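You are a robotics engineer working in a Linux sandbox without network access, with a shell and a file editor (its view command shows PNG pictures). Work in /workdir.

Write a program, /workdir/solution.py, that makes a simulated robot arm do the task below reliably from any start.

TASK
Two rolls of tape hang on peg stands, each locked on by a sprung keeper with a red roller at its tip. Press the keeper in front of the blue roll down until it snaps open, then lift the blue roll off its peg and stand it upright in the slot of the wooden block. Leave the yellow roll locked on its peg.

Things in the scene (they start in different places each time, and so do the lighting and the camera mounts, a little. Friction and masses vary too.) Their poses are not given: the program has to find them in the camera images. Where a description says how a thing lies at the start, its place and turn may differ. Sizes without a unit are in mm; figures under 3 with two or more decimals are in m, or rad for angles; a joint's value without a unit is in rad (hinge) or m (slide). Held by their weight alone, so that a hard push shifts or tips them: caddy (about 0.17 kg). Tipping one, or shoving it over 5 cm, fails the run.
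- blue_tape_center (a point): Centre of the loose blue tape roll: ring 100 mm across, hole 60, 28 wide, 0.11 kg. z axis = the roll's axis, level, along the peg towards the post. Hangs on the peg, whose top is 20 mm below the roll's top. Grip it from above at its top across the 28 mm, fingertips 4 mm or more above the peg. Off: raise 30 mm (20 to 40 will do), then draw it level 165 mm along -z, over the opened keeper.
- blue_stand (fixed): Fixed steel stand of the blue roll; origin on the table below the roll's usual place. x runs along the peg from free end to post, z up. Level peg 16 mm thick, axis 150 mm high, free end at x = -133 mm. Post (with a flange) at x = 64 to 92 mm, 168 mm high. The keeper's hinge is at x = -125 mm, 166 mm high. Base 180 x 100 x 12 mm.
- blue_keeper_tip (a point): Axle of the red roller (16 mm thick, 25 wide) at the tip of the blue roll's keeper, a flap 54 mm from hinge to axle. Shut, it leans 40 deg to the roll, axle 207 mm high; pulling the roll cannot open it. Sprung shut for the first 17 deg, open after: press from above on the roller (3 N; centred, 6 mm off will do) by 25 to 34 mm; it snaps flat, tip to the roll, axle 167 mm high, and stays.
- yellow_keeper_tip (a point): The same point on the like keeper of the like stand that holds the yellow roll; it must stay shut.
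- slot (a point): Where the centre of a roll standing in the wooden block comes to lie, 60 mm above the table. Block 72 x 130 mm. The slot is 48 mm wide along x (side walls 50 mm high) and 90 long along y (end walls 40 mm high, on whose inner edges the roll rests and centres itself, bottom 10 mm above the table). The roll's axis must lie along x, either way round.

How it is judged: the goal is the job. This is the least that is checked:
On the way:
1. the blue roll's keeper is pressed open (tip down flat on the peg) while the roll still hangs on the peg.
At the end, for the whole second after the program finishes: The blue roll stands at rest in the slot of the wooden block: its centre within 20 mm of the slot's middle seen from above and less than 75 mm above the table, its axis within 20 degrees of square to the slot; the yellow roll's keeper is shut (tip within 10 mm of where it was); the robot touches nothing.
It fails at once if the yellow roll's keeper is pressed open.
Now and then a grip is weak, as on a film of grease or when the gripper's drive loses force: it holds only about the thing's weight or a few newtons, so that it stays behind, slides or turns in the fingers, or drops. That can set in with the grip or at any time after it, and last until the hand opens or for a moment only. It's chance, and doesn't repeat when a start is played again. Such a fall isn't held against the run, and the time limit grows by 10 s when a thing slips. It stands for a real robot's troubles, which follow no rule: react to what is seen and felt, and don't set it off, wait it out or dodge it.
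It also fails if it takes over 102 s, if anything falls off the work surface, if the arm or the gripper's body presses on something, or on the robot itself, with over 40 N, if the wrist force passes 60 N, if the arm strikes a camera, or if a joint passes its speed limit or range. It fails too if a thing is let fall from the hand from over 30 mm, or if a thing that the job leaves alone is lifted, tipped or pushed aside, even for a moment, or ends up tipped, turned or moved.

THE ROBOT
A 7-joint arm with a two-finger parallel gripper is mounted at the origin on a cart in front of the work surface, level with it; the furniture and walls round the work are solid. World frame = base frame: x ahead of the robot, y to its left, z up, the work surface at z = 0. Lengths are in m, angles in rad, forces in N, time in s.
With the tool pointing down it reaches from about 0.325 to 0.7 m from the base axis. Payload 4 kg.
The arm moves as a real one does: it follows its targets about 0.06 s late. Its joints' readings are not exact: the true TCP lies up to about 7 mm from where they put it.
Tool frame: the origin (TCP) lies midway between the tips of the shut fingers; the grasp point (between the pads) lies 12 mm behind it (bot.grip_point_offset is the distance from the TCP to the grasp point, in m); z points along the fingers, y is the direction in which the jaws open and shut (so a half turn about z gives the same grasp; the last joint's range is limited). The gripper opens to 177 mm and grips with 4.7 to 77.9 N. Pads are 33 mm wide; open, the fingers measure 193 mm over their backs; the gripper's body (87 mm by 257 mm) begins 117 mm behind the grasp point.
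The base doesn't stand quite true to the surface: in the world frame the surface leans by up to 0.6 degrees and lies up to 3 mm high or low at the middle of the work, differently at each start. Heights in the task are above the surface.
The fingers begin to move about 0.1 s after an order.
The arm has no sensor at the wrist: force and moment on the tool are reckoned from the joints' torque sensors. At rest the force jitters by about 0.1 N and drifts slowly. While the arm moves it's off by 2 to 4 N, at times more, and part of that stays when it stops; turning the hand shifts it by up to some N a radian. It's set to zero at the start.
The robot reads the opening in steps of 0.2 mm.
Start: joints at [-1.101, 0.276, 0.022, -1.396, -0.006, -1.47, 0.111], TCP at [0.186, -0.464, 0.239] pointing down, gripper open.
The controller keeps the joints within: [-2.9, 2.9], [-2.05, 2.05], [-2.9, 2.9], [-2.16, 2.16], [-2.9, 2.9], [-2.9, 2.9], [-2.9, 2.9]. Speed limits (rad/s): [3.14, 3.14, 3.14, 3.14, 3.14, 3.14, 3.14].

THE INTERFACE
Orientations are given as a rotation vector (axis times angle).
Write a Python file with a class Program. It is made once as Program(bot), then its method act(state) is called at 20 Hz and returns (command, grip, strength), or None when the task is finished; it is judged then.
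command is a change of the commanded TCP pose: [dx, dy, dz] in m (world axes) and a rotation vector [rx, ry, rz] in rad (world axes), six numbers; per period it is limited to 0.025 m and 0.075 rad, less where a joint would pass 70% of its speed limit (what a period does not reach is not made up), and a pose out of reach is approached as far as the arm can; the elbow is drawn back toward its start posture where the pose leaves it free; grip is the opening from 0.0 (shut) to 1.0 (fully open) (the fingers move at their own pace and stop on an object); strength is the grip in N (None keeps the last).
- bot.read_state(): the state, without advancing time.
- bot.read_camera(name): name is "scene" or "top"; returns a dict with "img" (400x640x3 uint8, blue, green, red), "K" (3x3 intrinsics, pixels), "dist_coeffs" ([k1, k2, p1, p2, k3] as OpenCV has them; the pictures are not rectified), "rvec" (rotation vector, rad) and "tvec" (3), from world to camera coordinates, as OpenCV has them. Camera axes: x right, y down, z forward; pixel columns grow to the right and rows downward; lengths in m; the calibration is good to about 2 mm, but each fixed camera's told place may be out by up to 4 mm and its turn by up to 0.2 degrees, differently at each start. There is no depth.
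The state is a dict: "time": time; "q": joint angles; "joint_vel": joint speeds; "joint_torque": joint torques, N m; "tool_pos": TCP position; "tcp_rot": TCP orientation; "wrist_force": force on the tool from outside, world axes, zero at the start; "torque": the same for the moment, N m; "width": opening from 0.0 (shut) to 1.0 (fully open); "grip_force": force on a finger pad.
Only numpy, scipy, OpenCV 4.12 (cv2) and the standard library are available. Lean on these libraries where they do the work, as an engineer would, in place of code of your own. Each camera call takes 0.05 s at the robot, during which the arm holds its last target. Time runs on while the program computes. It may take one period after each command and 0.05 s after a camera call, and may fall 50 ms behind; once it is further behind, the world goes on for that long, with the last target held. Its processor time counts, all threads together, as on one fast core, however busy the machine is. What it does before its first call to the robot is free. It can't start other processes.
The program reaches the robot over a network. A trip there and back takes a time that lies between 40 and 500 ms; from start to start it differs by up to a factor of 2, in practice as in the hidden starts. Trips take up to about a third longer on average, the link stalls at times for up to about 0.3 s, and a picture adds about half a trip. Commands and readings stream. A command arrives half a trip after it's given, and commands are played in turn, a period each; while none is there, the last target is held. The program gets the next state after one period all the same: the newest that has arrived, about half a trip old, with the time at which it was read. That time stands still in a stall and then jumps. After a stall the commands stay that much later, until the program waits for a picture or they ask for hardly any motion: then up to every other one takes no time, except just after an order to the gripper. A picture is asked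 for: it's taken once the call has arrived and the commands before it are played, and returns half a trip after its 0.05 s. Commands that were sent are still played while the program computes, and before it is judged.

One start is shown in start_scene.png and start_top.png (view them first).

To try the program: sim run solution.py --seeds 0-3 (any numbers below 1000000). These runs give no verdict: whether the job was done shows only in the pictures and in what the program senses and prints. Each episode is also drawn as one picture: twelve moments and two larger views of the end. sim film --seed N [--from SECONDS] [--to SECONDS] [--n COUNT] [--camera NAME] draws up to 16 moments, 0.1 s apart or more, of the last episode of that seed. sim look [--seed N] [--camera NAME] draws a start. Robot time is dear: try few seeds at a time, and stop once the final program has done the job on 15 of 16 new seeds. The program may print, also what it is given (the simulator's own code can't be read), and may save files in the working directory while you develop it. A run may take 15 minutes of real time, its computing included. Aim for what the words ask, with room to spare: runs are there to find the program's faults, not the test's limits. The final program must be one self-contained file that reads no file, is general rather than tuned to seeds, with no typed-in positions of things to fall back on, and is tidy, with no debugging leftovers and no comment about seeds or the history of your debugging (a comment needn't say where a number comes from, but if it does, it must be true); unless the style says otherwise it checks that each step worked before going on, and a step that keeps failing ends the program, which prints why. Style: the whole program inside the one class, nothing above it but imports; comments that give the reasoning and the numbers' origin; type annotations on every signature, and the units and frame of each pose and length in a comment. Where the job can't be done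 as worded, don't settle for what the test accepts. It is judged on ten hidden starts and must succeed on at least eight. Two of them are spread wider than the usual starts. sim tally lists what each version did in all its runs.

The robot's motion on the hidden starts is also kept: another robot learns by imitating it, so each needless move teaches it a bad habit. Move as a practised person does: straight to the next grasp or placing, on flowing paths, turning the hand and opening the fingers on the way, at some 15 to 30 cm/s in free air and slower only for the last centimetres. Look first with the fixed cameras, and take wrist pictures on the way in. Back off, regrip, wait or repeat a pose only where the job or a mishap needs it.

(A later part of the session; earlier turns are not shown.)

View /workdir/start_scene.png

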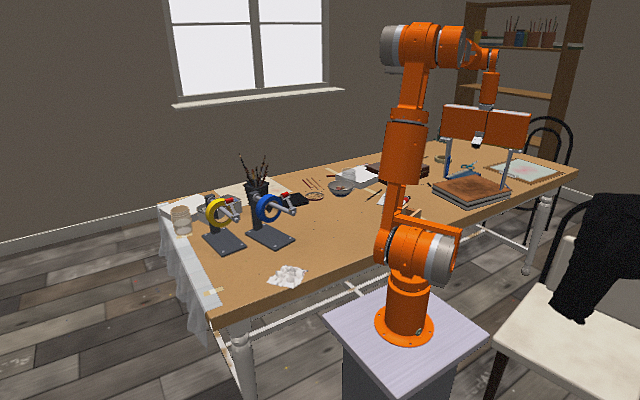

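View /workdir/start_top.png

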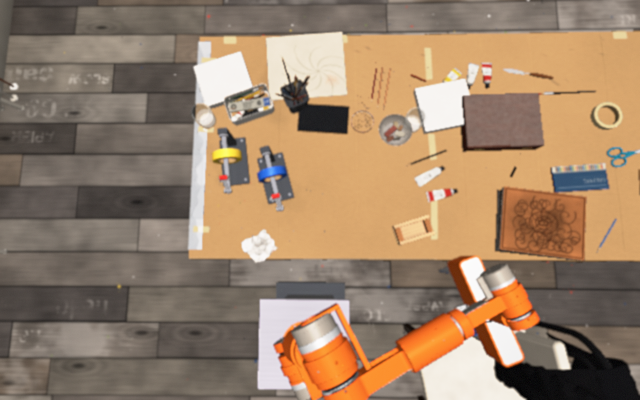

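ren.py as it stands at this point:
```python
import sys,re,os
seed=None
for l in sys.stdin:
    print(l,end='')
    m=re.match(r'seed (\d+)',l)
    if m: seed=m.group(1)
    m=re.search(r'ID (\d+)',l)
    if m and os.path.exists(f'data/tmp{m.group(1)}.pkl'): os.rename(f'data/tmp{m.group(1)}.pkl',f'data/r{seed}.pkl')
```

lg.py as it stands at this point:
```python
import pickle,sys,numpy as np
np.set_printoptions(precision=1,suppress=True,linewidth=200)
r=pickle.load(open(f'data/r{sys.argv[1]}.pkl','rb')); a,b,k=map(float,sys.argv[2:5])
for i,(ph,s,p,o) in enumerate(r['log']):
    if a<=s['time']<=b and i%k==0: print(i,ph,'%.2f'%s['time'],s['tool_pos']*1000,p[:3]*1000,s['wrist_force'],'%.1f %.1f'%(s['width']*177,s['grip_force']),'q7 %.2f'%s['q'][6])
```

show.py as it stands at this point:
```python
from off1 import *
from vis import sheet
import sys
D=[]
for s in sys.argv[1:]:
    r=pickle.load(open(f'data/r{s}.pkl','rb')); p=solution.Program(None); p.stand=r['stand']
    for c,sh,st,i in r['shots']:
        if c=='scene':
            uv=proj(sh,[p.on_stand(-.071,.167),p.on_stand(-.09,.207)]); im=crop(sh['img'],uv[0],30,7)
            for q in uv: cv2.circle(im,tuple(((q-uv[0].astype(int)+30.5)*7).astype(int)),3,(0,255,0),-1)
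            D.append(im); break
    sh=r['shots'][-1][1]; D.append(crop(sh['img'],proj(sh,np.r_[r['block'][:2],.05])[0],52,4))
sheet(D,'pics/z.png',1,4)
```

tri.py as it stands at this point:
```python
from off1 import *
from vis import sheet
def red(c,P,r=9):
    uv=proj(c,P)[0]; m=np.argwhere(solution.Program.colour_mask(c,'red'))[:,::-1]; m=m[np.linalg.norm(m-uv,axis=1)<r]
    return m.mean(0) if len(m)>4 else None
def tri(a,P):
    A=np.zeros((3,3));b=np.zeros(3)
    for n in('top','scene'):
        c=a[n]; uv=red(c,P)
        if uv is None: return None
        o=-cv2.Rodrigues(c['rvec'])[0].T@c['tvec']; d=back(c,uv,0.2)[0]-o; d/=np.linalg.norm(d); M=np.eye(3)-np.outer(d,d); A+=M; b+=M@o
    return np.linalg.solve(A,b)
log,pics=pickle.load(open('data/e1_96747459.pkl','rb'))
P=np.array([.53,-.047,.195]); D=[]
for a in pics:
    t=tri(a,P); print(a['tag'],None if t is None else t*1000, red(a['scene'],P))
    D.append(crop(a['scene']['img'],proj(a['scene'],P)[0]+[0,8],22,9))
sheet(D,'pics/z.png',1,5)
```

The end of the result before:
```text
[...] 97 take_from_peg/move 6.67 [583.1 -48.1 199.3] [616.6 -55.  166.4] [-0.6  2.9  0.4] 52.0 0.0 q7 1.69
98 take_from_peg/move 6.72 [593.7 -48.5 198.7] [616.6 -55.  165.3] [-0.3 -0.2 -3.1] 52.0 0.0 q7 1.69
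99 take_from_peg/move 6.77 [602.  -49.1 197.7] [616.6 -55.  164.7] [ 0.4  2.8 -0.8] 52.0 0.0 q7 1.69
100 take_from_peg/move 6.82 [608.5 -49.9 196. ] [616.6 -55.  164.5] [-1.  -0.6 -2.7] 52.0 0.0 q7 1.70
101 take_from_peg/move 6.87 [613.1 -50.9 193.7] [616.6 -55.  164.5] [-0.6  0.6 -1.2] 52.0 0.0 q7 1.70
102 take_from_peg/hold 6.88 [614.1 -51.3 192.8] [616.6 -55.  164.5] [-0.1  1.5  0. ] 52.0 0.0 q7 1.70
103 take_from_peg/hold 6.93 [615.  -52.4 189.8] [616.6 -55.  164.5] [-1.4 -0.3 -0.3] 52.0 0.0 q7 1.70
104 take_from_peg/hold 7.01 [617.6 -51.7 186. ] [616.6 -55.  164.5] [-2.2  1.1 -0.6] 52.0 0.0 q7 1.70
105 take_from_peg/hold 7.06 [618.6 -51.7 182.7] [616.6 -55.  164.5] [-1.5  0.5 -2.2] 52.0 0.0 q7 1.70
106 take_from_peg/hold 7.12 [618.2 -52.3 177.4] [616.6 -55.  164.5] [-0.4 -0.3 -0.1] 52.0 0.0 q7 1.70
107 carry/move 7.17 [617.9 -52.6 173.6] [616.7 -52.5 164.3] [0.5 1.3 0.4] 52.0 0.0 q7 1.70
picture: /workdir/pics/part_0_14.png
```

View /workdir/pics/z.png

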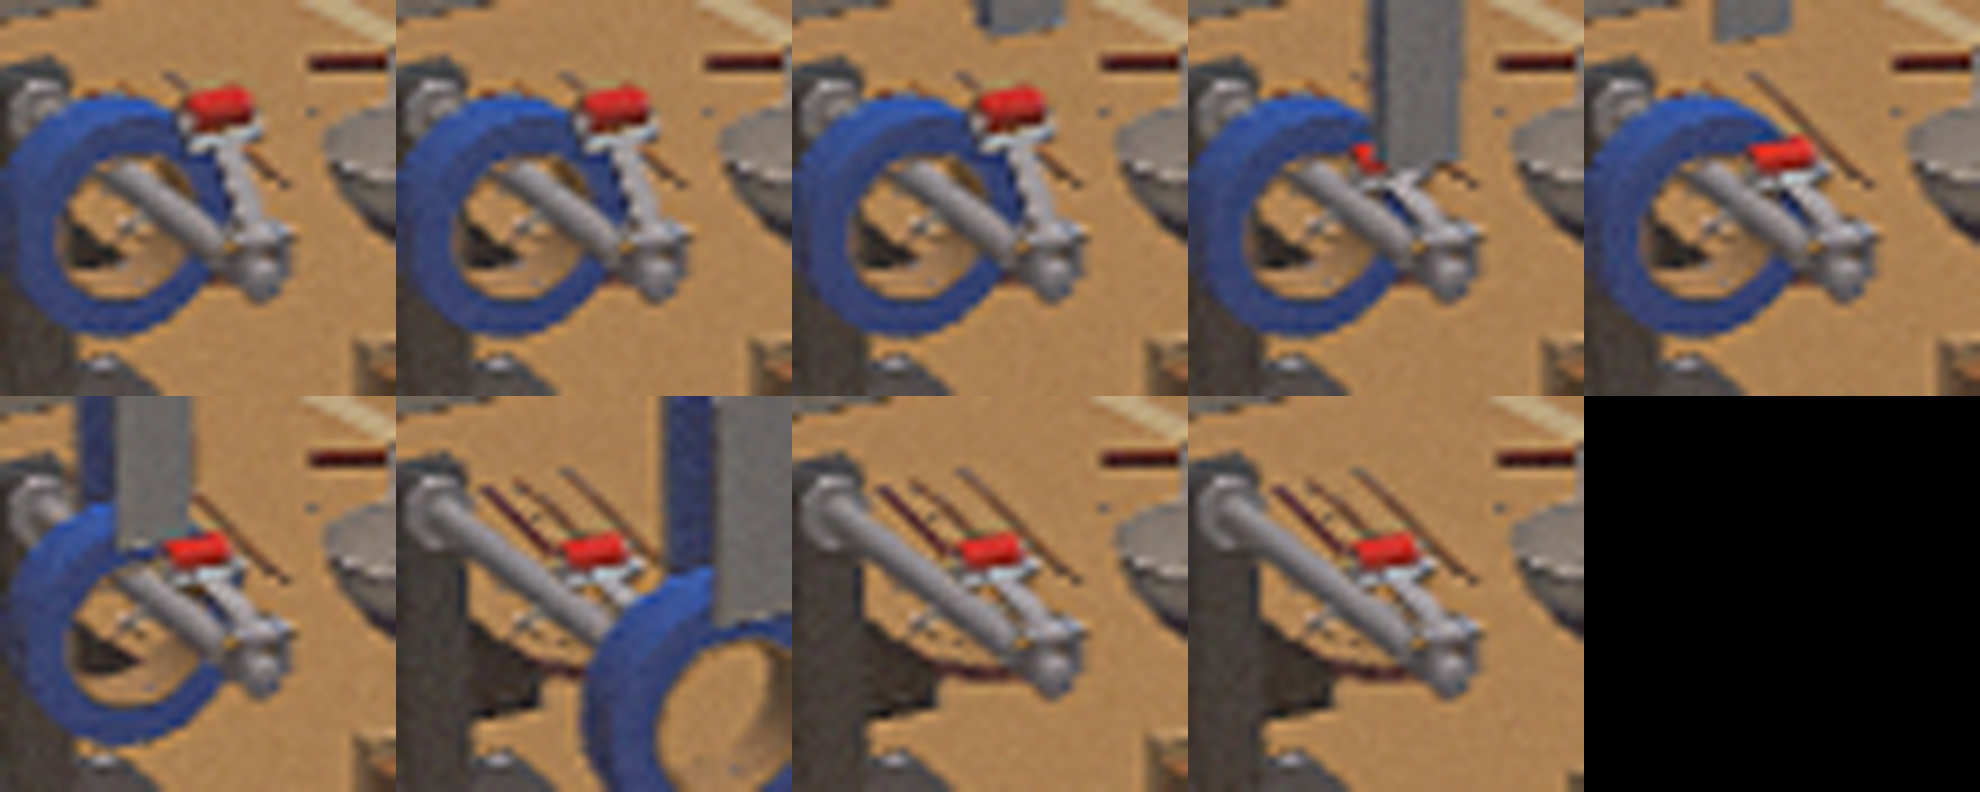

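```bash
cd /workdir; cat > exp2.py <<'E'
exec(open('/workdir/dev.py').read()); Dev=Program
class Program(Dev):
    def roller(s,tag):
        sh=s.look('scene'); m=np.argwhere(s.colour_mask(sh,'red'))[:,::-1]; uv=s.project(sh,s.on_stand(-.08,.19))[0]; m=m[np.linalg.norm(m-uv,axis=1)<11]
        print(tag,len(m),np.round(m.mean(0),2).tolist())
    def job(s):
        shot=s.look('top'); s.pose=s.read_pose(); s.marks.append((shot,s.state)); s.survey(shot)
        spot=s.on_stand(-.082,.215); yaw=s.pick_yaw(s.stand[2],[spot]); s.opening=0
        yield from s.move(s.route(np.r_[s.to_arm(spot)+.025*s.UP,yaw,0,0],None)); yield from s.hold(6)
        shot=s.look('top'); s.pose=s.read_pose(); s.marks.append((shot,s.state)); s.sight_hand(); s.roller('shut')
        print(s.project(shot:=s.shots[-1][1],np.array([s.on_stand(-.09,.207),s.on_stand(-.071,.167)])))
        P=lambda x,z:np.r_[s.to_arm(s.on_stand(x,z)),yaw,0,0]
        for x,z in ((-.083,.195),(-.078,.186),(-.073,.180),(-.073,.174)):
            yield from s.move([(P(x,.225 if z>.19 else .205),.06),(P(x,z+.012),.04),(P(x,z),.012)]); yield from s.hold(6)
            yield from s.move([(P(x,.215),.1)]); yield from s.hold(4); s.roller(z)
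E
sim run exp2.py --seeds 14 | python3 ren.py; python3 lg.py 14 5 30 2 | awk '{$2="";print}'
```

```text
seed 14: ran (23.17 s, 0.48 s of it while the program computed)
  peaks (forces smoothed over 0.04 s; joint_speed as a share of its limit): {'wrist_N': 24.9, 'joint_speed': 0.29}
  printed:
    ID 96748599
    shut 22 [323.0, 186.23]
    [[322.3 187.1]
     [319.8 196. ]]
    0.195 21 [320.57, 191.71]
    0.186 21 [320.57, 191.86]
    0.18 21 [320.57, 191.71]
    0.174 20 [320.4, 191.7]
    offsets [-5.2  5.1 -5.  -1.6] rise 0.0
seed 14 drawn, picture: /workdir/pics/film_22_14.png
1 run
54  5.38 [533.6 -53. 241.7] [533.5 -52.8 241.3] [ 0.1 0.5 -0.8] 0.6 0.0 q7 1.70
56  5.44 [533.6 -53. 241.7] [533.6 -52. 239.7] [ 0.1 0.3 -0.6] 0.6 0.0 q7 1.70
58  5.57 [533.6 -53. 241.7] [533.9 -50.2 236. ] [ 0.3 -0.1 -0.9] 0.6 0.0 q7 1.70
60  5.69 [533.6 -53. 241.7] [534.3 -47.8 231. ] [ 0.4 0.1 -1.3] 0.6 0.0 q7 1.70
62  5.78 [533.6 -53.1 241.7] [534.5 -45.8 226. ] [ 0.8 0. -1.4] 0.6 0.0 q7 1.70
64  5.88 [533.6 -53. 241.7] [534.7 -44.9 221.5] [ 0.4 -0.2 -1.2] 0.6 0.0 q7 1.70
66  5.98 [533.4 -52.6 241.5] [534.7 -44.7 217.4] [ 1.4 -1.1 -0.3] 0.6 0.0 q7 1.70
68  6.07 [533.2 -52.3 241. ] [534.7 -44.7 213.4] [ 0. -0.8 0.7] 0.6 0.0 q7 1.70
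70  6.18 [535. -50.5 238.1] [534.7 -44.7 209.8] [ 0.5 1.9 -1.7] 0.6 0.0 q7 1.70
72  6.28 [535. -49. 234.3] [534.7 -44.7 207.1] [-2.4 0.9 0.9] 0.6 0.0 q7 1.70
74  6.38 [534.9 -46.6 228.6] [534.7 -44.7 205.4] [-1.5 0.5 -2.2] 0.6 0.0 q7 1.70
76  6.47 [534.9 -45.2 223.5] [534.7 -44.7 204.1] [-1.3 0.9 -0.5] 0.6 0.0 q7 1.70
78  6.58 [534.8 -44.9 218.8] [534.7 -44.7 202.9] [-0.1 -0.3 -0.1] 0.6 0.0 q7 1.70
80  6.68 [534.8 -45. 214.8] [534.7 -44.7 201.7] [ 0.1 2.7 -0.1] 0.6 0.0 q7 1.70
82  6.78 [536.2 -45.2 212.4] [534.7 -44.7 200.5] [1.1 2.4 4.2] 0.6 2.5 q7 1.70
84  6.88 [534.2 -45.1 208.5] [534.7 -44.7 199.3] [-2.2 0.7 1.3] 0.6 0.8 q7 1.70
86  6.95 [534.1 -45.1 206.5] [534.7 -44.7 198.1] [-1.6 1. 1.3] 0.6 0.8 q7 1.69
88  7.08 [535. -45.2 204.5] [534.7 -44.7 196.9] [-1. -0.3 -1.1] 0.6 0.4 q7 1.69
90  7.19 [534.6 -45.1 202.9] [534.7 -44.7 195.9] [-0.6 -0.9 0. ] 0.6 0.0 q7 1.69
92  7.29 [534.6 -45. 201.8] [534.7 -44.7 195.2] [ 0.7 0.4 -0.3] 0.6 0.0 q7 1.69
94  7.39 [534.7 -45. 200.7] [534.7 -44.7 195. ] [-1.3 0.7 -0.5] 0.6 0.0 q7 1.69
96  7.49 [534.7 -45. 199.5] [534.7 -44.7 195. ] [ 0. 0.9 -1.3] 0.6 0.0 q7 1.69
98  7.58 [534.7 -45. 198.4] [534.7 -44.7 195. ] [-0.7 1.2 -1.4] 0.6 0.0 q7 1.69
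100  7.62 [534.7 -45. 198. ] [534.7 -44.7 195. ] [-1.2 0.8 -1.8] 0.6 0.0 q7 1.68
102  7.78 [534.7 -45. 196.3] [534.7 -44.7 195. ] [-1. 0.1 -1.7] 0.6 0.0 q7 1.68
104  7.87 [534.7 -45. 195.5] [534.7 -44.7 195.5] [-0.9 0.3 -0.4] 0.6 0.0 q7 1.68
106  7.96 [534.7 -45. 195.1] [534.7 -44.7 198.6] [ 0. 0.3 -0.1] 0.6 0.0 q7 1.68
108  8.03 [534.6 -45.1 194.9] [534.7 -44.7 205. ] [0.1 0.9 0.2] 0.6 0.0 q7 1.68
110  8.11 [534.3 -45. 194.7] [534.7 -44.7 211.4] [0.3 1.1 0.4] 0.6 0.0 q7 1.68
112  8.27 [533.9 -45. 194.3] [534.7 -44.7 214.5] [-0.5 1.2 -0.5] 0.6 0.0 q7 1.68
114  8.37 [533.6 -45.1 194.1] [534.7 -44.7 215. ] [-1.8 1.5 1.3] 0.6 0.0 q7 1.68
116  8.47 [533.5 -45. 194. ] [534.7 -44.7 215. ] [-1.5 1.7 1.3] 0.6 0.0 q7 1.68
118  8.58 [534.9 -45. 195.7] [534.7 -44.7 215. ] [ 0.3 1.7 -1.7] 0.6 0.0 q7 1.68
120  8.68 [534.8 -45. 199.7] [534.7 -44.7 214.9] [-1.4 0.8 -1.4] 0.6 0.0 q7 1.67
122  9.62 [534.7 -45. 215. ] [535.1 -44.7 214.1] [-0.3 0.2 -0.3] 0.6 0.0 q7 1.67
124  9.70 [534.7 -45. 215. ] [536.4 -44.8 211.5] [-0.5 0.2 -0.4] 0.6 0.0 q7 1.67
126  9.82 [534.7 -45. 215. ] [538.2 -44.9 207.2] [-0.5 0.3 -0.4] 0.6 0.0 q7 1.67
128  9.93 [534.7 -45. 215. ] [539.3 -45. 202.8] [-0.6 0.3 -0.5] 0.6 0.0 q7 1.67
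130  10.03 [534.7 -45. 215. ] [539.7 -45. 199.4] [-0.6 0.5 -0.6] 0.6 0.0 q7 1.67
132  10.12 [534.7 -45.1 215.1] [539.7 -45. 197.2] [-0.2 -0.2 -0. ] 0.6 0.0 q7 1.67
134  10.22 [534.5 -45.1 215.1] [539.7 -45. 195.7] [-0.4 -0.6 0.1] 0.6 0.0 q7 1.67
136  10.32 [535.5 -45.3 214.2] [539.7 -45. 194.5] [-0. 0.3 -2.4] 0.6 0.0 q7 1.67
138  10.40 [538. -45.4 211.7] [539.7 -45. 193.3] [-1.3 -0.4 -0.4] 0.6 0.0 q7 1.67
140  10.53 [540.9 -45.2 204.9] [539.7 -45. 192.1] [-0.4 0.4 1.4] 0.6 0.0 q7 1.67
142  10.62 [540.6 -45.3 200.5] [539.7 -45. 190.9] [ 0.1 0.6 -0.6] 0.6 0.0 q7 1.67
144  10.71 [540.3 -45.3 198.1] [539.7 -45. 189.7] [-0.2 1. -0.9] 0.6 0.0 q7 1.67
146  10.82 [540. -45.3 196.2] [539.7 -45. 188.5] [-1.7 1.5 -1.5] 0.6 0.0 q7 1.67
148  10.92 [539.9 -45.3 195. ] [539.7 -45. 187.4] [0.7 2.4 0.9] 0.6 0.0 q7 1.67
150  11.00 [539.9 -45.3 193.9] [539.7 -45. 186.5] [ 0.7 2.3 -0.2] 0.6 0.0 q7 1.67
152  11.12 [539.8 -45.3 192.4] [539.7 -45. 186.1] [-0.7 1.3 -1.1] 0.6 0.0 q7 1.67
154  11.18 [539.8 -45.3 191.7] [539.7 -45. 186. ] [-1.6 1.2 -1.4] 0.6 0.0 q7 1.67
156  11.32 [539.7 -45.3 189.8] [539.7 -45. 186. ] [-0.7 0.9 -1.7] 0.6 0.0 q7 1.66
158  11.40 [539.7 -45.3 188.9] [539.7 -45. 186. ] [ 0. 1.2 -1.5] 0.6 0.0 q7 1.66
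160  11.49 [539.7 -45.3 187.8] [539.7 -45. 186. ] [ 0.1 -0. -0.3] 0.6 0.0 q7 1.66
162  11.59 [539.8 -45.3 187. ] [539.7 -45. 186.1] [0.4 0.7 1.6] 0.6 0.7 q7 1.66
164  11.71 [540.1 -45.4 186.7] [539.7 -45. 187.6] [0.4 0.5 2.2] 0.6 1.3 q7 1.66
166  11.78 [540.1 -45.4 186.6] [539.7 -45. 192.6] [0.2 0.1 2.1] 0.6 1.4 q7 1.66
168  11.88 [540. -45.4 186.5] [539.7 -45. 200.9] [0.3 0.6 2.6] 0.6 1.7 q7 1.66
170  12.03 [539.9 -45.4 186.3] [539.7 -45. 209. ] [0.2 0.8 2.9] 0.6 2.1 q7 1.66
172  12.12 [539.8 -45.4 186.3] [539.7 -45. 213.6] [0.4 1. 3.4] 0.6 2.3 q7 1.66
174  12.22 [539.8 -45.4 186.2] [539.7 -45. 214.9] [0.1 1. 3.4] 0.6 2.5 q7 1.66
176  12.32 [539.5 -45.4 186.2] [539.7 -45. 215. ] [-0. 1.5 3.7] 0.6 2.6 q7 1.66
178  12.43 [538.3 -45.3 187.3] [539.7 -45. 215. ] [ 1. 1.7 -1.1] 0.6 0.0 q7 1.66
180  12.53 [538. -45.3 192.8] [539.7 -45. 214.9] [ 0.7 0.7 -2.2] 0.6 0.0 q7 1.66
182  13.44 [539.7 -44.8 214.9] [540.1 -45. 214.1] [-1.6 3. -0.6] 0.6 0.0 q7 1.66
184  13.54 [539.7 -44.9 214.9] [541.4 -45.1 211.5] [-1.9 2.9 -0.7] 0.6 0.0 q7 1.66
186  13.64 [539.8 -45. 215. ] [543.2 -45.2 207.2] [-2. 2.7 -0.5] 0.6 0.0 q7 1.66
188  13.72 [539.7 -45. 215. ] [544.3 -45.3 202.6] [-1.6 2.4 -0.7] 0.6 0.0 q7 1.66
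190  13.84 [539.7 -45. 215. ] [544.7 -45.3 198.5] [-1.7 2.5 -0.8] 0.6 0.0 q7 1.66
192  13.93 [539.8 -45. 215. ] [544.7 -45.3 194.8] [-1.8 2.5 -0.7] 0.6 0.0 q7 1.66
194  14.06 [539.7 -45.3 215. ] [544.7 -45.3 192.1] [-1. 2.3 -1.2] 0.6 0.0 q7 1.66
196  14.15 [540.6 -45.5 215. ] [544.7 -45.3 190.4] [-0.6 2.3 -0.7] 0.6 0.0 q7 1.66
198  14.23 [542.5 -45.9 212.8] [544.7 -45.3 189.1] [-1.9 3.2 -0.9] 0.6 0.0 q7 1.66
200  14.36 [545.5 -46.2 206.1] [544.7 -45.3 187.9] [ 1.4 0.1 -0.8] 0.6 0.0 q7 1.66
202  14.43 [545.5 -46.3 202.4] [544.7 -45.3 186.7] [ 0.7 1.1 -1.5] 0.6 0.0 q7 1.66
204  14.56 [545.1 -46.2 196.4] [544.7 -45.3 185.5] [-0.6 0.2 -2.1] 0.6 0.0 q7 1.66
206  14.62 [545. -46.2 194.3] [544.7 -45.3 184.3] [ 1. 0.8 -0.9] 0.6 0.0 q7 1.66
208  14.75 [544.8 -46.1 191.1] [544.7 -45.3 183.1] [ 0.7 -0.1 -0.2] 0.6 0.0 q7 1.66
210  14.86 [544.8 -46.2 189.6] [544.7 -45.3 181.9] [-0.1 0.3 -0.7] 0.6 0.0 q7 1.66
212  14.96 [544.8 -46.2 188.4] [544.7 -45.3 180.9] [-0.3 -0.4 0.4] 0.6 0.0 q7 1.66
214  15.06 [544.8 -45.9 187.1] [544.7 -45.3 180.3] [-0.1 -0.8 0.1] 0.6 0.0 q7 1.66
216  15.15 [544.6 -45.8 186.1] [544.7 -45.3 180. ] [ 0.6 -0.6 2.4] 0.6 0.8 q7 1.66
218  15.24 [544.8 -45.8 185.5] [544.7 -45.3 180. ] [-0.1 0.6 3.8] 0.6 1.9 q7 1.66
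220  15.36 [544.9 -45.9 184.6] [544.7 -45.3 180. ] [-0.1 0.6 6.2] 0.6 3.8 q7 1.66
222  15.46 [545.1 -45.9 184. ] [544.7 -45.3 180. ] [-0.6 0.9 10.5] 0.6 5.4 q7 1.66
224  15.55 [545.2 -45.9 183.5] [544.7 -45.3 180. ] [-0.1 0.5 12.5] 0.6 6.2 q7 1.66
226  15.63 [545.4 -45.9 183.3] [544.7 -45.3 180.5] [ 0.1 0.1 11. ] 0.6 4.7 q7 1.66
228  15.73 [545.3 -45.9 183.1] [544.7 -45.3 183.6] [-0.4 -0.3 13.2] 0.6 6.1 q7 1.66
230  15.82 [545.3 -45.9 183. ] [544.7 -45.3 190.5] [-0.9 -0.3 13.4] 0.6 6.1 q7 1.66
232  15.94 [545.4 -45.9 183. ] [544.7 -45.3 199.9] [-1.1 -0.1 13.3] 0.6 6.1 q7 1.66
234  16.04 [545.3 -45.9 183. ] [544.7 -45.3 208.4] [-1.1 0.1 13.3] 0.6 6.2 q7 1.66
236  16.13 [545.3 -45.9 183. ] [544.7 -45.3 213.4] [-0.9 0.1 13.3] 0.6 6.2 q7 1.66
238  16.23 [545.3 -45.9 183. ] [544.7 -45.3 214.9] [-0.9 -0.1 13.5] 0.6 6.2 q7 1.66
240  16.36 [545.3 -45.9 183.1] [544.7 -45.3 215. ] [-1. -0.1 11.8] 0.6 5.9 q7 1.66
242  16.45 [544.9 -45.9 185. ] [544.7 -45.3 215. ] [ 0.5 -0.8 3.1] 0.6 2.3 q7 1.66
244  16.54 [542.9 -46. 189.4] [544.7 -45.3 215. ] [-0.4 1.9 -1.7] 0.6 0.0 q7 1.66
246  17.43 [544.6 -45.6 214.9] [544.7 -45.3 214.7] [0.4 1.2 0.1] 0.6 0.0 q7 1.66
248  17.53 [544.7 -45.6 215. ] [544.7 -45.3 212.8] [ 0.5 0.9 -0.1] 0.6 0.0 q7 1.66
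250  17.66 [544.7 -45.7 215. ] [544.7 -45.3 208.9] [ 0.4 1. -0.4] 0.6 0.0 q7 1.66
252  17.72 [544.7 -45.7 215. ] [544.7 -45.3 204.1] [ 0.2 1.1 -0.2] 0.6 0.0 q7 1.66
254  17.77 [544.7 -45.7 215. ] [544.7 -45.3 199.7] [ 0.2 1.2 -0.2] 0.6 0.0 q7 1.66
256  17.90 [544.7 -45.7 215. ] [544.7 -45.3 195.7] [-0.1 1.2 -0.4] 0.6 0.0 q7 1.66
258  18.06 [544.7 -45.7 215. ] [544.7 -45.3 191.7] [ 0.1 1. -0.3] 0.6 0.0 q7 1.66
260  18.15 [545.2 -45.7 214.9] [544.7 -45.3 188.2] [-0.1 0.4 -0.6] 0.6 0.0 q7 1.66
262  18.26 [545.8 -45.6 211.3] [544.7 -45.3 185.7] [-0.7 0.1 0.1] 0.6 0.0 q7 1.66
264  18.36 [545.3 -45.6 207.2] [544.7 -45.3 184.1] [-0.3 1.1 -2. ] 0.6 0.0 q7 1.66
266  18.45 [545.4 -46.1 204.7] [544.7 -45.3 182.9] [ 1.1 0. -0.4] 0.6 0.0 q7 1.66
268  18.55 [545. -46.3 199.5] [544.7 -45.3 181.7] [ 1.5 0.5 -0.7] 0.6 0.0 q7 1.66
270  18.66 [544.9 -46.3 194.5] [544.7 -45.3 180.5] [-0.9 -0.5 0.7] 0.6 0.0 q7 1.66
272  18.70 [544.8 -46.2 192.7] [544.7 -45.3 179.3] [ 0.3 -0.8 0.5] 0.6 0.0 q7 1.66
274  18.86 [544.7 -45.8 187. ] [544.7 -45.3 178.1] [-0.1 1.2 -0.1] 0.6 0.0 q7 1.66
276  18.92 [544.7 -45.8 185.8] [544.7 -45.3 176.9] [-0. 0.6 2.5] 0.6 1.3 q7 1.66
278  19.03 [544.8 -45.8 184.9] [544.7 -45.3 175.7] [-1.3 0.6 4.7] 0.6 2.8 q7 1.66
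280  19.15 [545.2 -45.8 184.2] [544.7 -45.3 174.7] [1.2 1.2 8.3] 0.6 3.8 q7 1.66
282  19.26 [545.2 -45.9 183.5] [544.7 -45.3 174.2] [ 0.2 2.1 11.4] 0.6 5.7 q7 1.66
284  19.34 [545.4 -45.8 183.1] [544.7 -45.3 174. ] [ 0.4 1.9 12.1] 0.6 4.8 q7 1.66
286  19.44 [545.5 -45.8 182.4] [544.7 -45.3 174. ] [-0.1 1.9 16. ] 0.6 7.2 q7 1.66
288  19.54 [545.7 -45.9 181.8] [544.7 -45.3 174. ] [ 0.1 1.6 18.2] 0.6 8.3 q7 1.66
290  19.65 [545.8 -45.9 181.1] [544.7 -45.3 174. ] [-2.3 1.4 20.3] 0.6 9.5 q7 1.66
292  19.75 [546. -45.9 180.6] [544.7 -45.3 174.1] [-2. 1.1 22.1] 0.6 10.4 q7 1.66
294  19.86 [546.1 -45.9 180.2] [544.7 -45.3 175.6] [-3.3 0.6 22.7] 0.4 10.9 q7 1.66
296  19.96 [546.1 -45.9 180. ] [544.7 -45.3 180.6] [-3.6 1.5 23.5] 0.4 11.1 q7 1.66
298  20.02 [546.1 -45.9 180. ] [544.7 -45.3 189.1] [-3.8 1.4 23.6] 0.4 11.2 q7 1.66
300  20.14 [546.1 -45.9 180. ] [544.7 -45.3 198.9] [-3.7 1.7 23.5] 0.4 11.1 q7 1.66
302  20.26 [546.1 -45.9 180. ] [544.7 -45.3 207.6] [-3.6 1.7 23.6] 0.4 11.1 q7 1.66
304  20.35 [546.1 -45.9 180. ] [544.7 -45.3 213. ] [-3.6 1.6 23.6] 0.4 11.1 q7 1.66
306  20.44 [546.1 -45.9 180. ] [544.7 -45.3 214.8] [-3.7 1.5 23.1] 0.4 11.1 q7 1.66
308  20.56 [545.4 -45.8 182.2] [544.7 -45.3 215. ] [-0.4 2. 15.3] 0.6 8.4 q7 1.65
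310  20.63 [545. -45.6 184.5] [544.7 -45.3 215. ] [-0.7 -0.6 5.2] 0.6 3.3 q7 1.65
312  20.73 [542.9 -46.1 189.3] [544.7 -45.3 215. ] [-0.4 0.9 -2.3] 0.6 0.0 q7 1.65
```

```bash
cd /workdir; cat > tri2.py <<'E'
exec(open('tri.py').read().split("log,pics=")[0])
import sys
D=[]
for s in (4,8,11):
    r=pickle.load(open(f'data/r{s}.pkl','rb')); p=solution.Program(None); p.stand=r['stand']; d=load(s)
    a=tri(d,p.on_stand(-.09,.207)); b=tri(dict(top=r['shots'][-1][1],scene=r['shots'][2][1]),p.on_stand(-.075,.18))
    u=np.array([np.cos(p.stand[2]),np.sin(p.stand[2]),0]); print(s,a*1000,b*1000,'along %.1f down %.1f'%((b-a)@u*1000,(a-b)[2]*1000))
    for c in (d['scene'],r['shots'][2][1]): D.append(crop(c['img'],proj(c,p.on_stand(-.08,.17))[0],24,10))
sheet(D,'pics/z.png',1,4)
E
python3 tri2.py; for s in 4 8; do python3 lg.py $s 4.5 11.5 2 | cut -d' ' -f2-; done
```

View /workdir/pics/z.png

```text
4 [560.3 246.8 213.5] [576.9 250.5 185.9] along 17.1 down 27.6
8 [402.7 178.5 213.7] [420.  179.3 186.2] along 17.2 down 27.5
11 [510.8 221.1 203.9] [525.4 210.  176.7] along 18.3 down 27.2
open_keeper/press 5.37 [568.5 237.7 243.7] [565.9 248.8 238.3] [ 2.   1.3 -0.3] 0.6 0.0 q7 1.98
open_keeper/press 5.46 [568.7 238.4 243.6] [565.4 251.4 233.3] [2.3 2.  0.9] 0.6 0.0 q7 1.98
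open_keeper/press 5.57 [568.8 239.  243.6] [565.1 252.5 228.3] [ 2.   2.  -0.3] 0.6 0.0 q7 1.98
open_keeper/press 5.66 [568.8 239.4 243.6] [565.  253.  223.3] [ 1.3  2.1 -1.2] 0.6 0.0 q7 1.98
open_keeper/press 5.77 [568.8 239.6 243.6] [565.  253.2 218.3] [ 1.4  1.9 -1.2] 0.6 0.0 q7 1.98
open_keeper/press 5.87 [568.2 246.3 241.6] [565.  253.2 213.3] [ 2.8  1.4 -1.1] 0.6 0.0 q7 1.99
open_keeper/press 5.95 [565.6 256.8 240.4] [565.  253.3 208.3] [ 0.5  0.5 -0.4] 0.6 0.0 q7 2.00
open_keeper/press 6.06 [567.2 258.4 235.9] [565.  253.3 203.3] [ 1.7  1.7 -1. ] 0.6 0.0 q7 2.00
open_keeper/press 6.10 [567.3 256.9 233.5] [565.  253.3 198.3] [ 1.6  1.4 -0.6] 0.6 0.0 q7 2.00
open_keeper/press 6.27 [567.7 251.8 224.4] [565.  253.3 193.3] [ 2.2 -0.   0.8] 0.6 0.0 q7 2.00
open_keeper/press 6.35 [566.8 253.3 220. ] [565.  253.3 188.3] [ 1.2 -1.6  0.9] 0.6 0.0 q7 1.99
take_from_peg/move 6.43 [566.1 254.2 215.9] [565.  253.3 186.1] [1.1 0.7 2.8] 0.6 1.8 q7 1.99
take_from_peg/move 6.58 [568.5 254.7 209.6] [565.  253.3 187.7] [2.6 2.  3.7] 0.6 1.7 q7 1.99
take_from_peg/move 6.65 [566.3 254.7 204.8] [566.  253.5 192.1] [ 2.1 -0.4 -0.3] 0.6 0.0 q7 1.99
take_from_peg/move 6.73 [565.  254.8 200.1] [572.1 254.8 197.5] [3.1 1.6 1.4] 0.6 0.0 q7 1.99
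take_from_peg/move 6.84 [565.2 255.7 194.8] [585.6 257.6 200.6] [3.4 1.4 1.2] 0.6 0.0 q7 1.98
take_from_peg/move 6.93 [565.2 256.1 190.3] [604.1 261.4 201.2] [2.4 0.6 1.1] 0.6 0.0 q7 1.98
take_from_peg/move 7.04 [564.9 256.5 185.7] [623.4 265.3 201.2] [ 0.2  1.6 -0.1] 0.6 0.0 q7 1.98
take_from_peg/move 7.17 [563.5 256.8 185.5] [639.5 268.6 199.8] [-0.1  0.7  1.6] 9.9 1.9 q7 1.97
take_from_peg/move 7.28 [565.8 258.5 190.7] [648.7 270.5 195.6] [ 2.7  1.1 -0.4] 30.1 0.0 q7 1.97
take_from_peg/move 7.37 [569.9 260.5 195.9] [651.4 271.1 188.7] [ 1.9  1.5 -0.6] 46.8 0.0 q7 1.97
take_from_peg/move 7.47 [583.9 262.3 200. ] [651.6 271.1 180.8] [ 0.9 -0.8 -0.7] 51.4 0.0 q7 1.96
take_from_peg/move 7.57 [600.5 265.6 200.6] [651.6 271.1 173.6] [ 0.7 -0.  -1.5] 52.0 0.0 q7 1.95
take_from_peg/move 7.65 [616.6 269.4 200.2] [651.6 271.1 168.7] [ 0.4  2.2 -1. ] 52.0 0.0 q7 1.95
take_from_peg/move 7.76 [637.5 272.8 198.8] [651.6 271.1 166.7] [ 4.9  2.  -0.5] 52.0 0.0 q7 1.94
take_from_peg/move 7.88 [650.8 272.5 193.9] [651.6 271.1 166.4] [ 4.1  1.3 -1. ] 52.0 0.0 q7 1.93
take_from_peg/hold 7.97 [652.  273.4 188.7] [651.6 271.1 166.4] [ 1.6  2.3 -0.2] 52.0 0.0 q7 1.93
take_from_peg/hold 8.06 [653.  274.5 183.1] [651.6 271.1 166.4] [ 2.5  1.3 -0.1] 52.0 0.0 q7 1.93
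carry/move 8.16 [652.5 275.7 174.4] [651.9 273.  165.5] [ 3.   2.6 -0.8] 52.0 0.0 q7 1.93
carry/move 8.99 [651.9 273.  165.4] [651.9 273.  166.9] [ 2.3  0.8 -0.6] 27.9 18.0 q7 1.92
carry/move 9.08 [651.9 273.  165.5] [651.9 273.  171.4] [ 2.2  0.5 -1.7] 27.9 18.0 q7 1.92
carry/move 9.25 [652.2 273.1 165.8] [651.9 273.  179. ] [ 2.   1.5 -0.9] 27.9 18.0 q7 1.92
carry/move 9.35 [652.3 273.2 166. ] [650.7 272.8 187.3] [ 1.3  0.9 -1.2] 27.9 18.0 q7 1.92
carry/move 9.43 [652.4 273.2 166. ] [644.9 271.5 193.4] [ 1.2  1.3 -0.9] 27.9 18.0 q7 1.92
carry/move 9.55 [652.8 273.3 166.6] [632.5 268.7 196. ] [ 1.8  1.2 -1.1] 27.9 18.0 q7 1.92
carry/move 9.63 [653.5 273.8 168.5] [615.8 265.  196.4] [ 3.7  0.2 -2.2] 27.9 18.0 q7 1.92
carry/move 9.74 [653.2 273.7 174.6] [598.2 261.1 196.4] [ 2.1 -0.6 -3.4] 27.9 18.0 q7 1.92
carry/move 9.83 [653.  273.5 182.6] [580.6 257.2 196.4] [ 2.9  1.6 -2.6] 27.9 18.0 q7 1.91
carry/move 9.95 [651.2 272.6 189.4] [563.1 253.3 196.4] [ 2.2  1.8 -2.9] 27.9 18.0 q7 1.91
carry/move 10.05 [644.1 269.5 193. ] [545.5 249.4 196.4] [ 0.8  3.7 -3.1] 27.9 18.0 q7 1.91
carry/move 10.16 [629.7 265.2 195.6] [527.9 245.5 196.4] [ 1.3  1.6 -1.3] 27.9 18.0 q7 1.92
carry/move 10.23 [616.7 262.9 196.3] [510.4 241.4 196.4] [ 1.3  1.5 -2.2] 27.9 18.0 q7 1.92
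carry/move 10.33 [599.1 259.3 196.8] [493.7 234.8 196.6] [ 0.2  1.9 -0.1] 27.9 18.0 q7 1.93
carry/move 10.42 [584.9 257.3 197.9] [479.4 221.2 197.1] [2.5 2.6 0. ] 27.9 18.0 q7 1.93
carry/move 10.53 [565.7 254.6 197.6] [468.3 199.5 198.1] [ 1.   2.9 -2.3] 27.9 18.0 q7 1.93
carry/move 10.58 [555.9 252.  197.3] [459.7 173.4 199.3] [ 1.5  0.7 -1.8] 27.9 18.0 q7 1.93
carry/move 10.74 [528.1 245.4 197.5] [452.9 146.3 200.5] [ 0.5  1.7 -2.2] 27.9 18.0 q7 1.94
carry/move 10.86 [507.6 241.  197.7] [447.6 118.9 201.7] [ 2.3  3.  -1.5] 27.9 18.0 q7 1.94
carry/move 10.95 [492.4 234.6 198. ] [444.   91.2 203. ] [ 3.5  2.7 -1.2] 27.9 18.0 q7 1.94
carry/move 11.06 [477.3 218.9 198.9] [441.9  63.3 204.2] [ 0.9  3.1 -2.6] 27.9 18.0 q7 1.92
carry/move 11.15 [467.6 198.3 200. ] [441.3  35.4 205.3] [ 2.5  2.9 -1.7] 27.9 18.0 q7 1.89
carry/move 11.24 [460.2 173.7 201.4] [442.1   7.5 205.4] [ 0.6  2.6 -1.8] 27.9 18.0 q7 1.85
carry/move 11.34 [453.4 146.2 202.8] [444.3 -20.3 203.8] [1.4 2.2 0.3] 27.9 18.0 q7 1.80
carry/move 11.46 [446.8 113.7 204.3] [447.7 -47.9 201.1] [ 1.9  0.7 -0.7] 27.9 18.0 q7 1.74
open_keeper/press 4.72 [410.1 175.2 241.5] [410.7 178.2 238.4] [-0.4  3.7 -0.1] 0.6 0.0 q7 2.17
open_keeper/press 4.87 [409.8 176.7 241.5] [410.8 179.7 233.4] [-0.1  3.  -1. ] 0.6 0.0 q7 2.17
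open_keeper/press 4.97 [409.7 177.4 241.5] [410.9 180.3 228.4] [-0.5  2.7  0.7] 0.6 0.0 q7 2.17
open_keeper/press 5.06 [409.6 177.8 241.5] [410.9 180.6 223.4] [-0.2  2.4  1. ] 0.6 0.0 q7 2.17
open_keeper/press 5.16 [409.5 178.1 241.5] [410.9 180.7 218.4] [0.4 2.2 1. ] 0.6 0.0 q7 2.17
open_keeper/press 5.26 [407.6 181.  239.7] [410.9 180.8 213.4] [-1.2  0.9  0.3] 0.6 0.0 q7 2.18
open_keeper/press 5.37 [410.2 187.6 236. ] [410.9 180.8 208.4] [-1.   3.5 -1.1] 0.6 0.0 q7 2.18
open_keeper/press 5.45 [409.9 189.2 231.4] [410.9 180.8 203.4] [0.  3.5 1.4] 0.6 0.0 q7 2.18
open_keeper/press 5.54 [409.9 188.1 226.4] [410.9 180.8 198.4] [ 0.1  3.5 -0.9] 0.6 0.0 q7 2.18
open_keeper/press 5.66 [410.5 184.7 220.1] [410.9 180.8 193.4] [0.6 2.  0.3] 0.6 0.0 q7 2.18
open_keeper/press 5.71 [410.9 182.9 217.5] [410.9 180.8 188.4] [-1.   1.5 -1. ] 0.6 0.0 q7 2.18
take_from_peg/move 5.84 [410.2 181.8 211.3] [410.9 180.8 187. ] [-1.   2.1  0.9] 0.6 1.3 q7 2.18
take_from_peg/move 5.97 [410.2 182.5 204.5] [410.9 180.8 188.6] [-0.   0.8  0.8] 0.6 0.3 q7 2.18
take_from_peg/move 6.06 [410.1 183.6 199.6] [412.  180.8 193. ] [-0.   0.1 -1. ] 0.6 0.0 q7 2.18
take_from_peg/move 6.17 [410.  184.3 194.2] [418.2 180.8 198.3] [ 0.3  2.  -0.8] 0.6 0.0 q7 2.18
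take_from_peg/move 6.27 [409.9 184.6 189.2] [432.  180.7 201. ] [-1.2  2.4 -0.7] 0.6 0.0 q7 2.18
take_from_peg/move 6.36 [409.7 184.6 186.8] [450.9 180.6 201.2] [-0.3  4.6  0.3] 0.6 0.0 q7 2.18
take_from_peg/move 6.43 [409.5 184.6 186.4] [470.5 180.5 200.7] [-0.   3.5  0.4] 4.8 0.2 q7 2.17
take_from_peg/move 6.56 [409.3 185.  190.5] [486.6 180.4 198.9] [-0.9  1.8 -0.9] 27.0 0.0 q7 2.17
take_from_peg/move 6.67 [414.4 187.9 197. ] [495.6 180.3 194.4] [-2.2  2.3  1. ] 46.8 0.0 q7 2.16
take_from_peg/move 6.73 [421.3 190.1 199.8] [498.2 180.3 187.3] [-1.   2.2 -0.1] 50.7 0.0 q7 2.16
take_from_peg/move 6.85 [441.1 190.5 201. ] [498.3 180.3 179.4] [-0.5  2.6 -0.8] 52.0 0.0 q7 2.14
take_from_peg/move 6.97 [464.  190.7 200.3] [498.3 180.3 172.3] [-0.6  3.3  0.3] 52.0 0.0 q7 2.13
take_from_peg/move 7.03 [477.1 191.  199.3] [498.3 180.3 167.5] [-0.7  2.9  0.4] 52.0 0.0 q7 2.12
take_from_peg/move 7.17 [493.1 186.3 195. ] [498.3 180.3 165.7] [-0.2  2.1  0.7] 52.0 0.0 q7 2.11
take_from_peg/move 7.22 [495.7 183.3 191.6] [498.3 180.3 165.4] [ 0.4  2.6 -0.4] 52.0 0.0 q7 2.11
take_from_peg/hold 7.36 [499.7 183.8 183.6] [498.3 180.3 165.4] [-0.7 -0.1  1.2] 52.0 0.0 q7 2.10
take_from_peg/hold 7.47 [498.6 185.2 175. ] [498.3 180.3 165.4] [0.2 4.3 0.5] 52.0 0.0 q7 2.10
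carry/move 7.53 [497.8 186.8 171.2] [496.2 184.  164.8] [-0.4  2.9  1.3] 52.0 0.0 q7 2.10
carry/move 8.33 [496.7 184.3 164.9] [496.2 184.  166.2] [ 0.   1.4 -0.5] 27.9 18.0 q7 2.09
carry/move 8.43 [497.  184.4 165.1] [496.2 184.  170.7] [ 0.1  2.  -0.6] 27.9 18.0 q7 2.09
carry/move 8.53 [497.1 184.5 165.2] [496.2 184.  178.3] [-0.7  2.2 -0.3] 27.9 18.0 q7 2.09
carry/move 8.62 [497.2 184.5 165.3] [495.  184.  186.6] [-0.5  1.6 -0.2] 27.9 18.0 q7 2.09
carry/move 8.72 [497.4 184.3 165.5] [489.1 183.9 192.6] [-0.   2.1 -0.9] 27.9 18.0 q7 2.09
carry/move 8.83 [498.1 184.5 166.2] [476.3 183.7 195.3] [-1.   3.7 -0.6] 27.9 18.0 q7 2.09
carry/move 8.88 [498.2 184.6 167.3] [459.2 183.4 195.7] [-0.2  4.1 -2. ] 27.9 18.0 q7 2.09
carry/move 9.03 [497.6 184.4 174.2] [441.2 183.  195.7] [ 0.8  1.1 -4.3] 27.9 18.0 q7 2.08
carry/move 9.11 [497.6 184.4 180.5] [423.2 182.7 195.7] [ 0.9  1.5 -2.4] 27.9 18.0 q7 2.08
carry/move 9.23 [494.1 183.4 190.8] [405.2 182.4 195.7] [ 0.2  2.1 -3.6] 27.9 18.0 q7 2.08
carry/move 9.33 [485.2 181.9 196.7] [387.2 182.  195.7] [-0.7  2.6 -1.9] 27.9 18.0 q7 2.09
carry/move 9.41 [472.  182.1 197.7] [369.2 181.7 195.7] [-0.5  2.8 -1.6] 27.9 18.0 q7 2.09
carry/move 9.53 [448.7 184.5 198.1] [351.3 180.9 195.7] [ 0.7  3.2 -3.1] 27.9 18.0 q7 2.11
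carry/move 9.62 [433.5 184.6 198.3] [334.6 176.  195.3] [ 0.4  2.8 -1.2] 27.9 18.0 q7 2.12
carry/move 9.72 [415.6 184.1 198.4] [321.2 161.8 194.2] [ 0.5  3.  -1. ] 27.9 18.0 q7 2.13
carry/move 9.82 [396.1 183.7 198.4] [313.5 138.6 192.5] [ 1.1  4.4 -0.8] 27.9 18.0 q7 2.15
carry/move 9.93 [376.6 183.4 198.5] [312.3 111.6 190.4] [-1.2  3.5 -2.4] 27.9 18.0 q7 2.17
carry/move 10.02 [361.6 183.  198.6] [317.   84.6 188.4] [-0.5  2.4 -0.8] 27.9 18.0 q7 2.18
carry/move 10.11 [345.5 181.3 198.5] [326.5  58.6 186.4] [-1.4  3.4 -1.9] 27.9 18.0 q7 2.20
carry/move 10.22 [327.6 170.9 197.8] [339.1  33.8 184.4] [-0.6  3.1 -1.8] 27.9 18.0 q7 2.19
carry/move 10.33 [316.6 149.5 196.3] [353.3   9.8 182.3] [-1.8  2.1 -2.5] 27.9 18.0 q7 2.13
carry/move 10.43 [311.4 122.9 194.3] [367.8 -14.  180.3] [-1.   2.1 -0.9] 27.9 18.0 q7 2.05
carry/move 10.53 [313.7  98.2 192.4] [381.5 -38.3 178.3] [-0.8  2.6 -2.5] 27.9 18.0 q7 1.96
carry/move 10.63 [321.3  66.9 189.7] [393.1 -63.5 176.2] [ 0.6  2.7 -0.3] 27.9 18.0 q7 1.84
carry/move 10.70 [327.7  49.  187.8] [400.9 -89.9 174.2] [-1.2  0.7 -3.3] 27.9 18.0 q7 1.77
carry/move 10.82 [344.7  18.5 185.5] [ 403.4 -117.1  172.2] [ 1.7  0.4 -1.1] 27.9 18.0 q7 1.63
carry/move 10.92 [357.9  -2.9 183.7] [ 400.2 -143.2  169.9] [-1.9  2.4 -1.4] 27.9 18.0 q7 1.54
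carry/move 11.02 [372.4 -25.6 181.8] [ 394.4 -163.2  165.9] [1.4 2.5 0.1] 27.9 18.0 q7 1.43
carry/move 11.02 [372.4 -25.6 181.8] [ 390.5 -173.2  159. ] [1.4 2.5 0.1] 27.9 18.0 q7 1.43
carry/move 11.23 [398.8 -77.8 177.3] [ 389.4 -175.5  150.5] [ 0.2  1.  -2. ] 27.9 18.0 q7 1.21
carry/move 11.33 [ 403.5 -104.7  175.3] [ 389.3 -175.6  143. ] [1.2 1.4 0.9] 27.9 18.0 q7 1.11
carry/move 11.43 [ 399.5 -122.1  175.1] [ 389.3 -175.6  137.3] [-6.5  2.5  2.6] 27.9 18.0 q7 1.09
```

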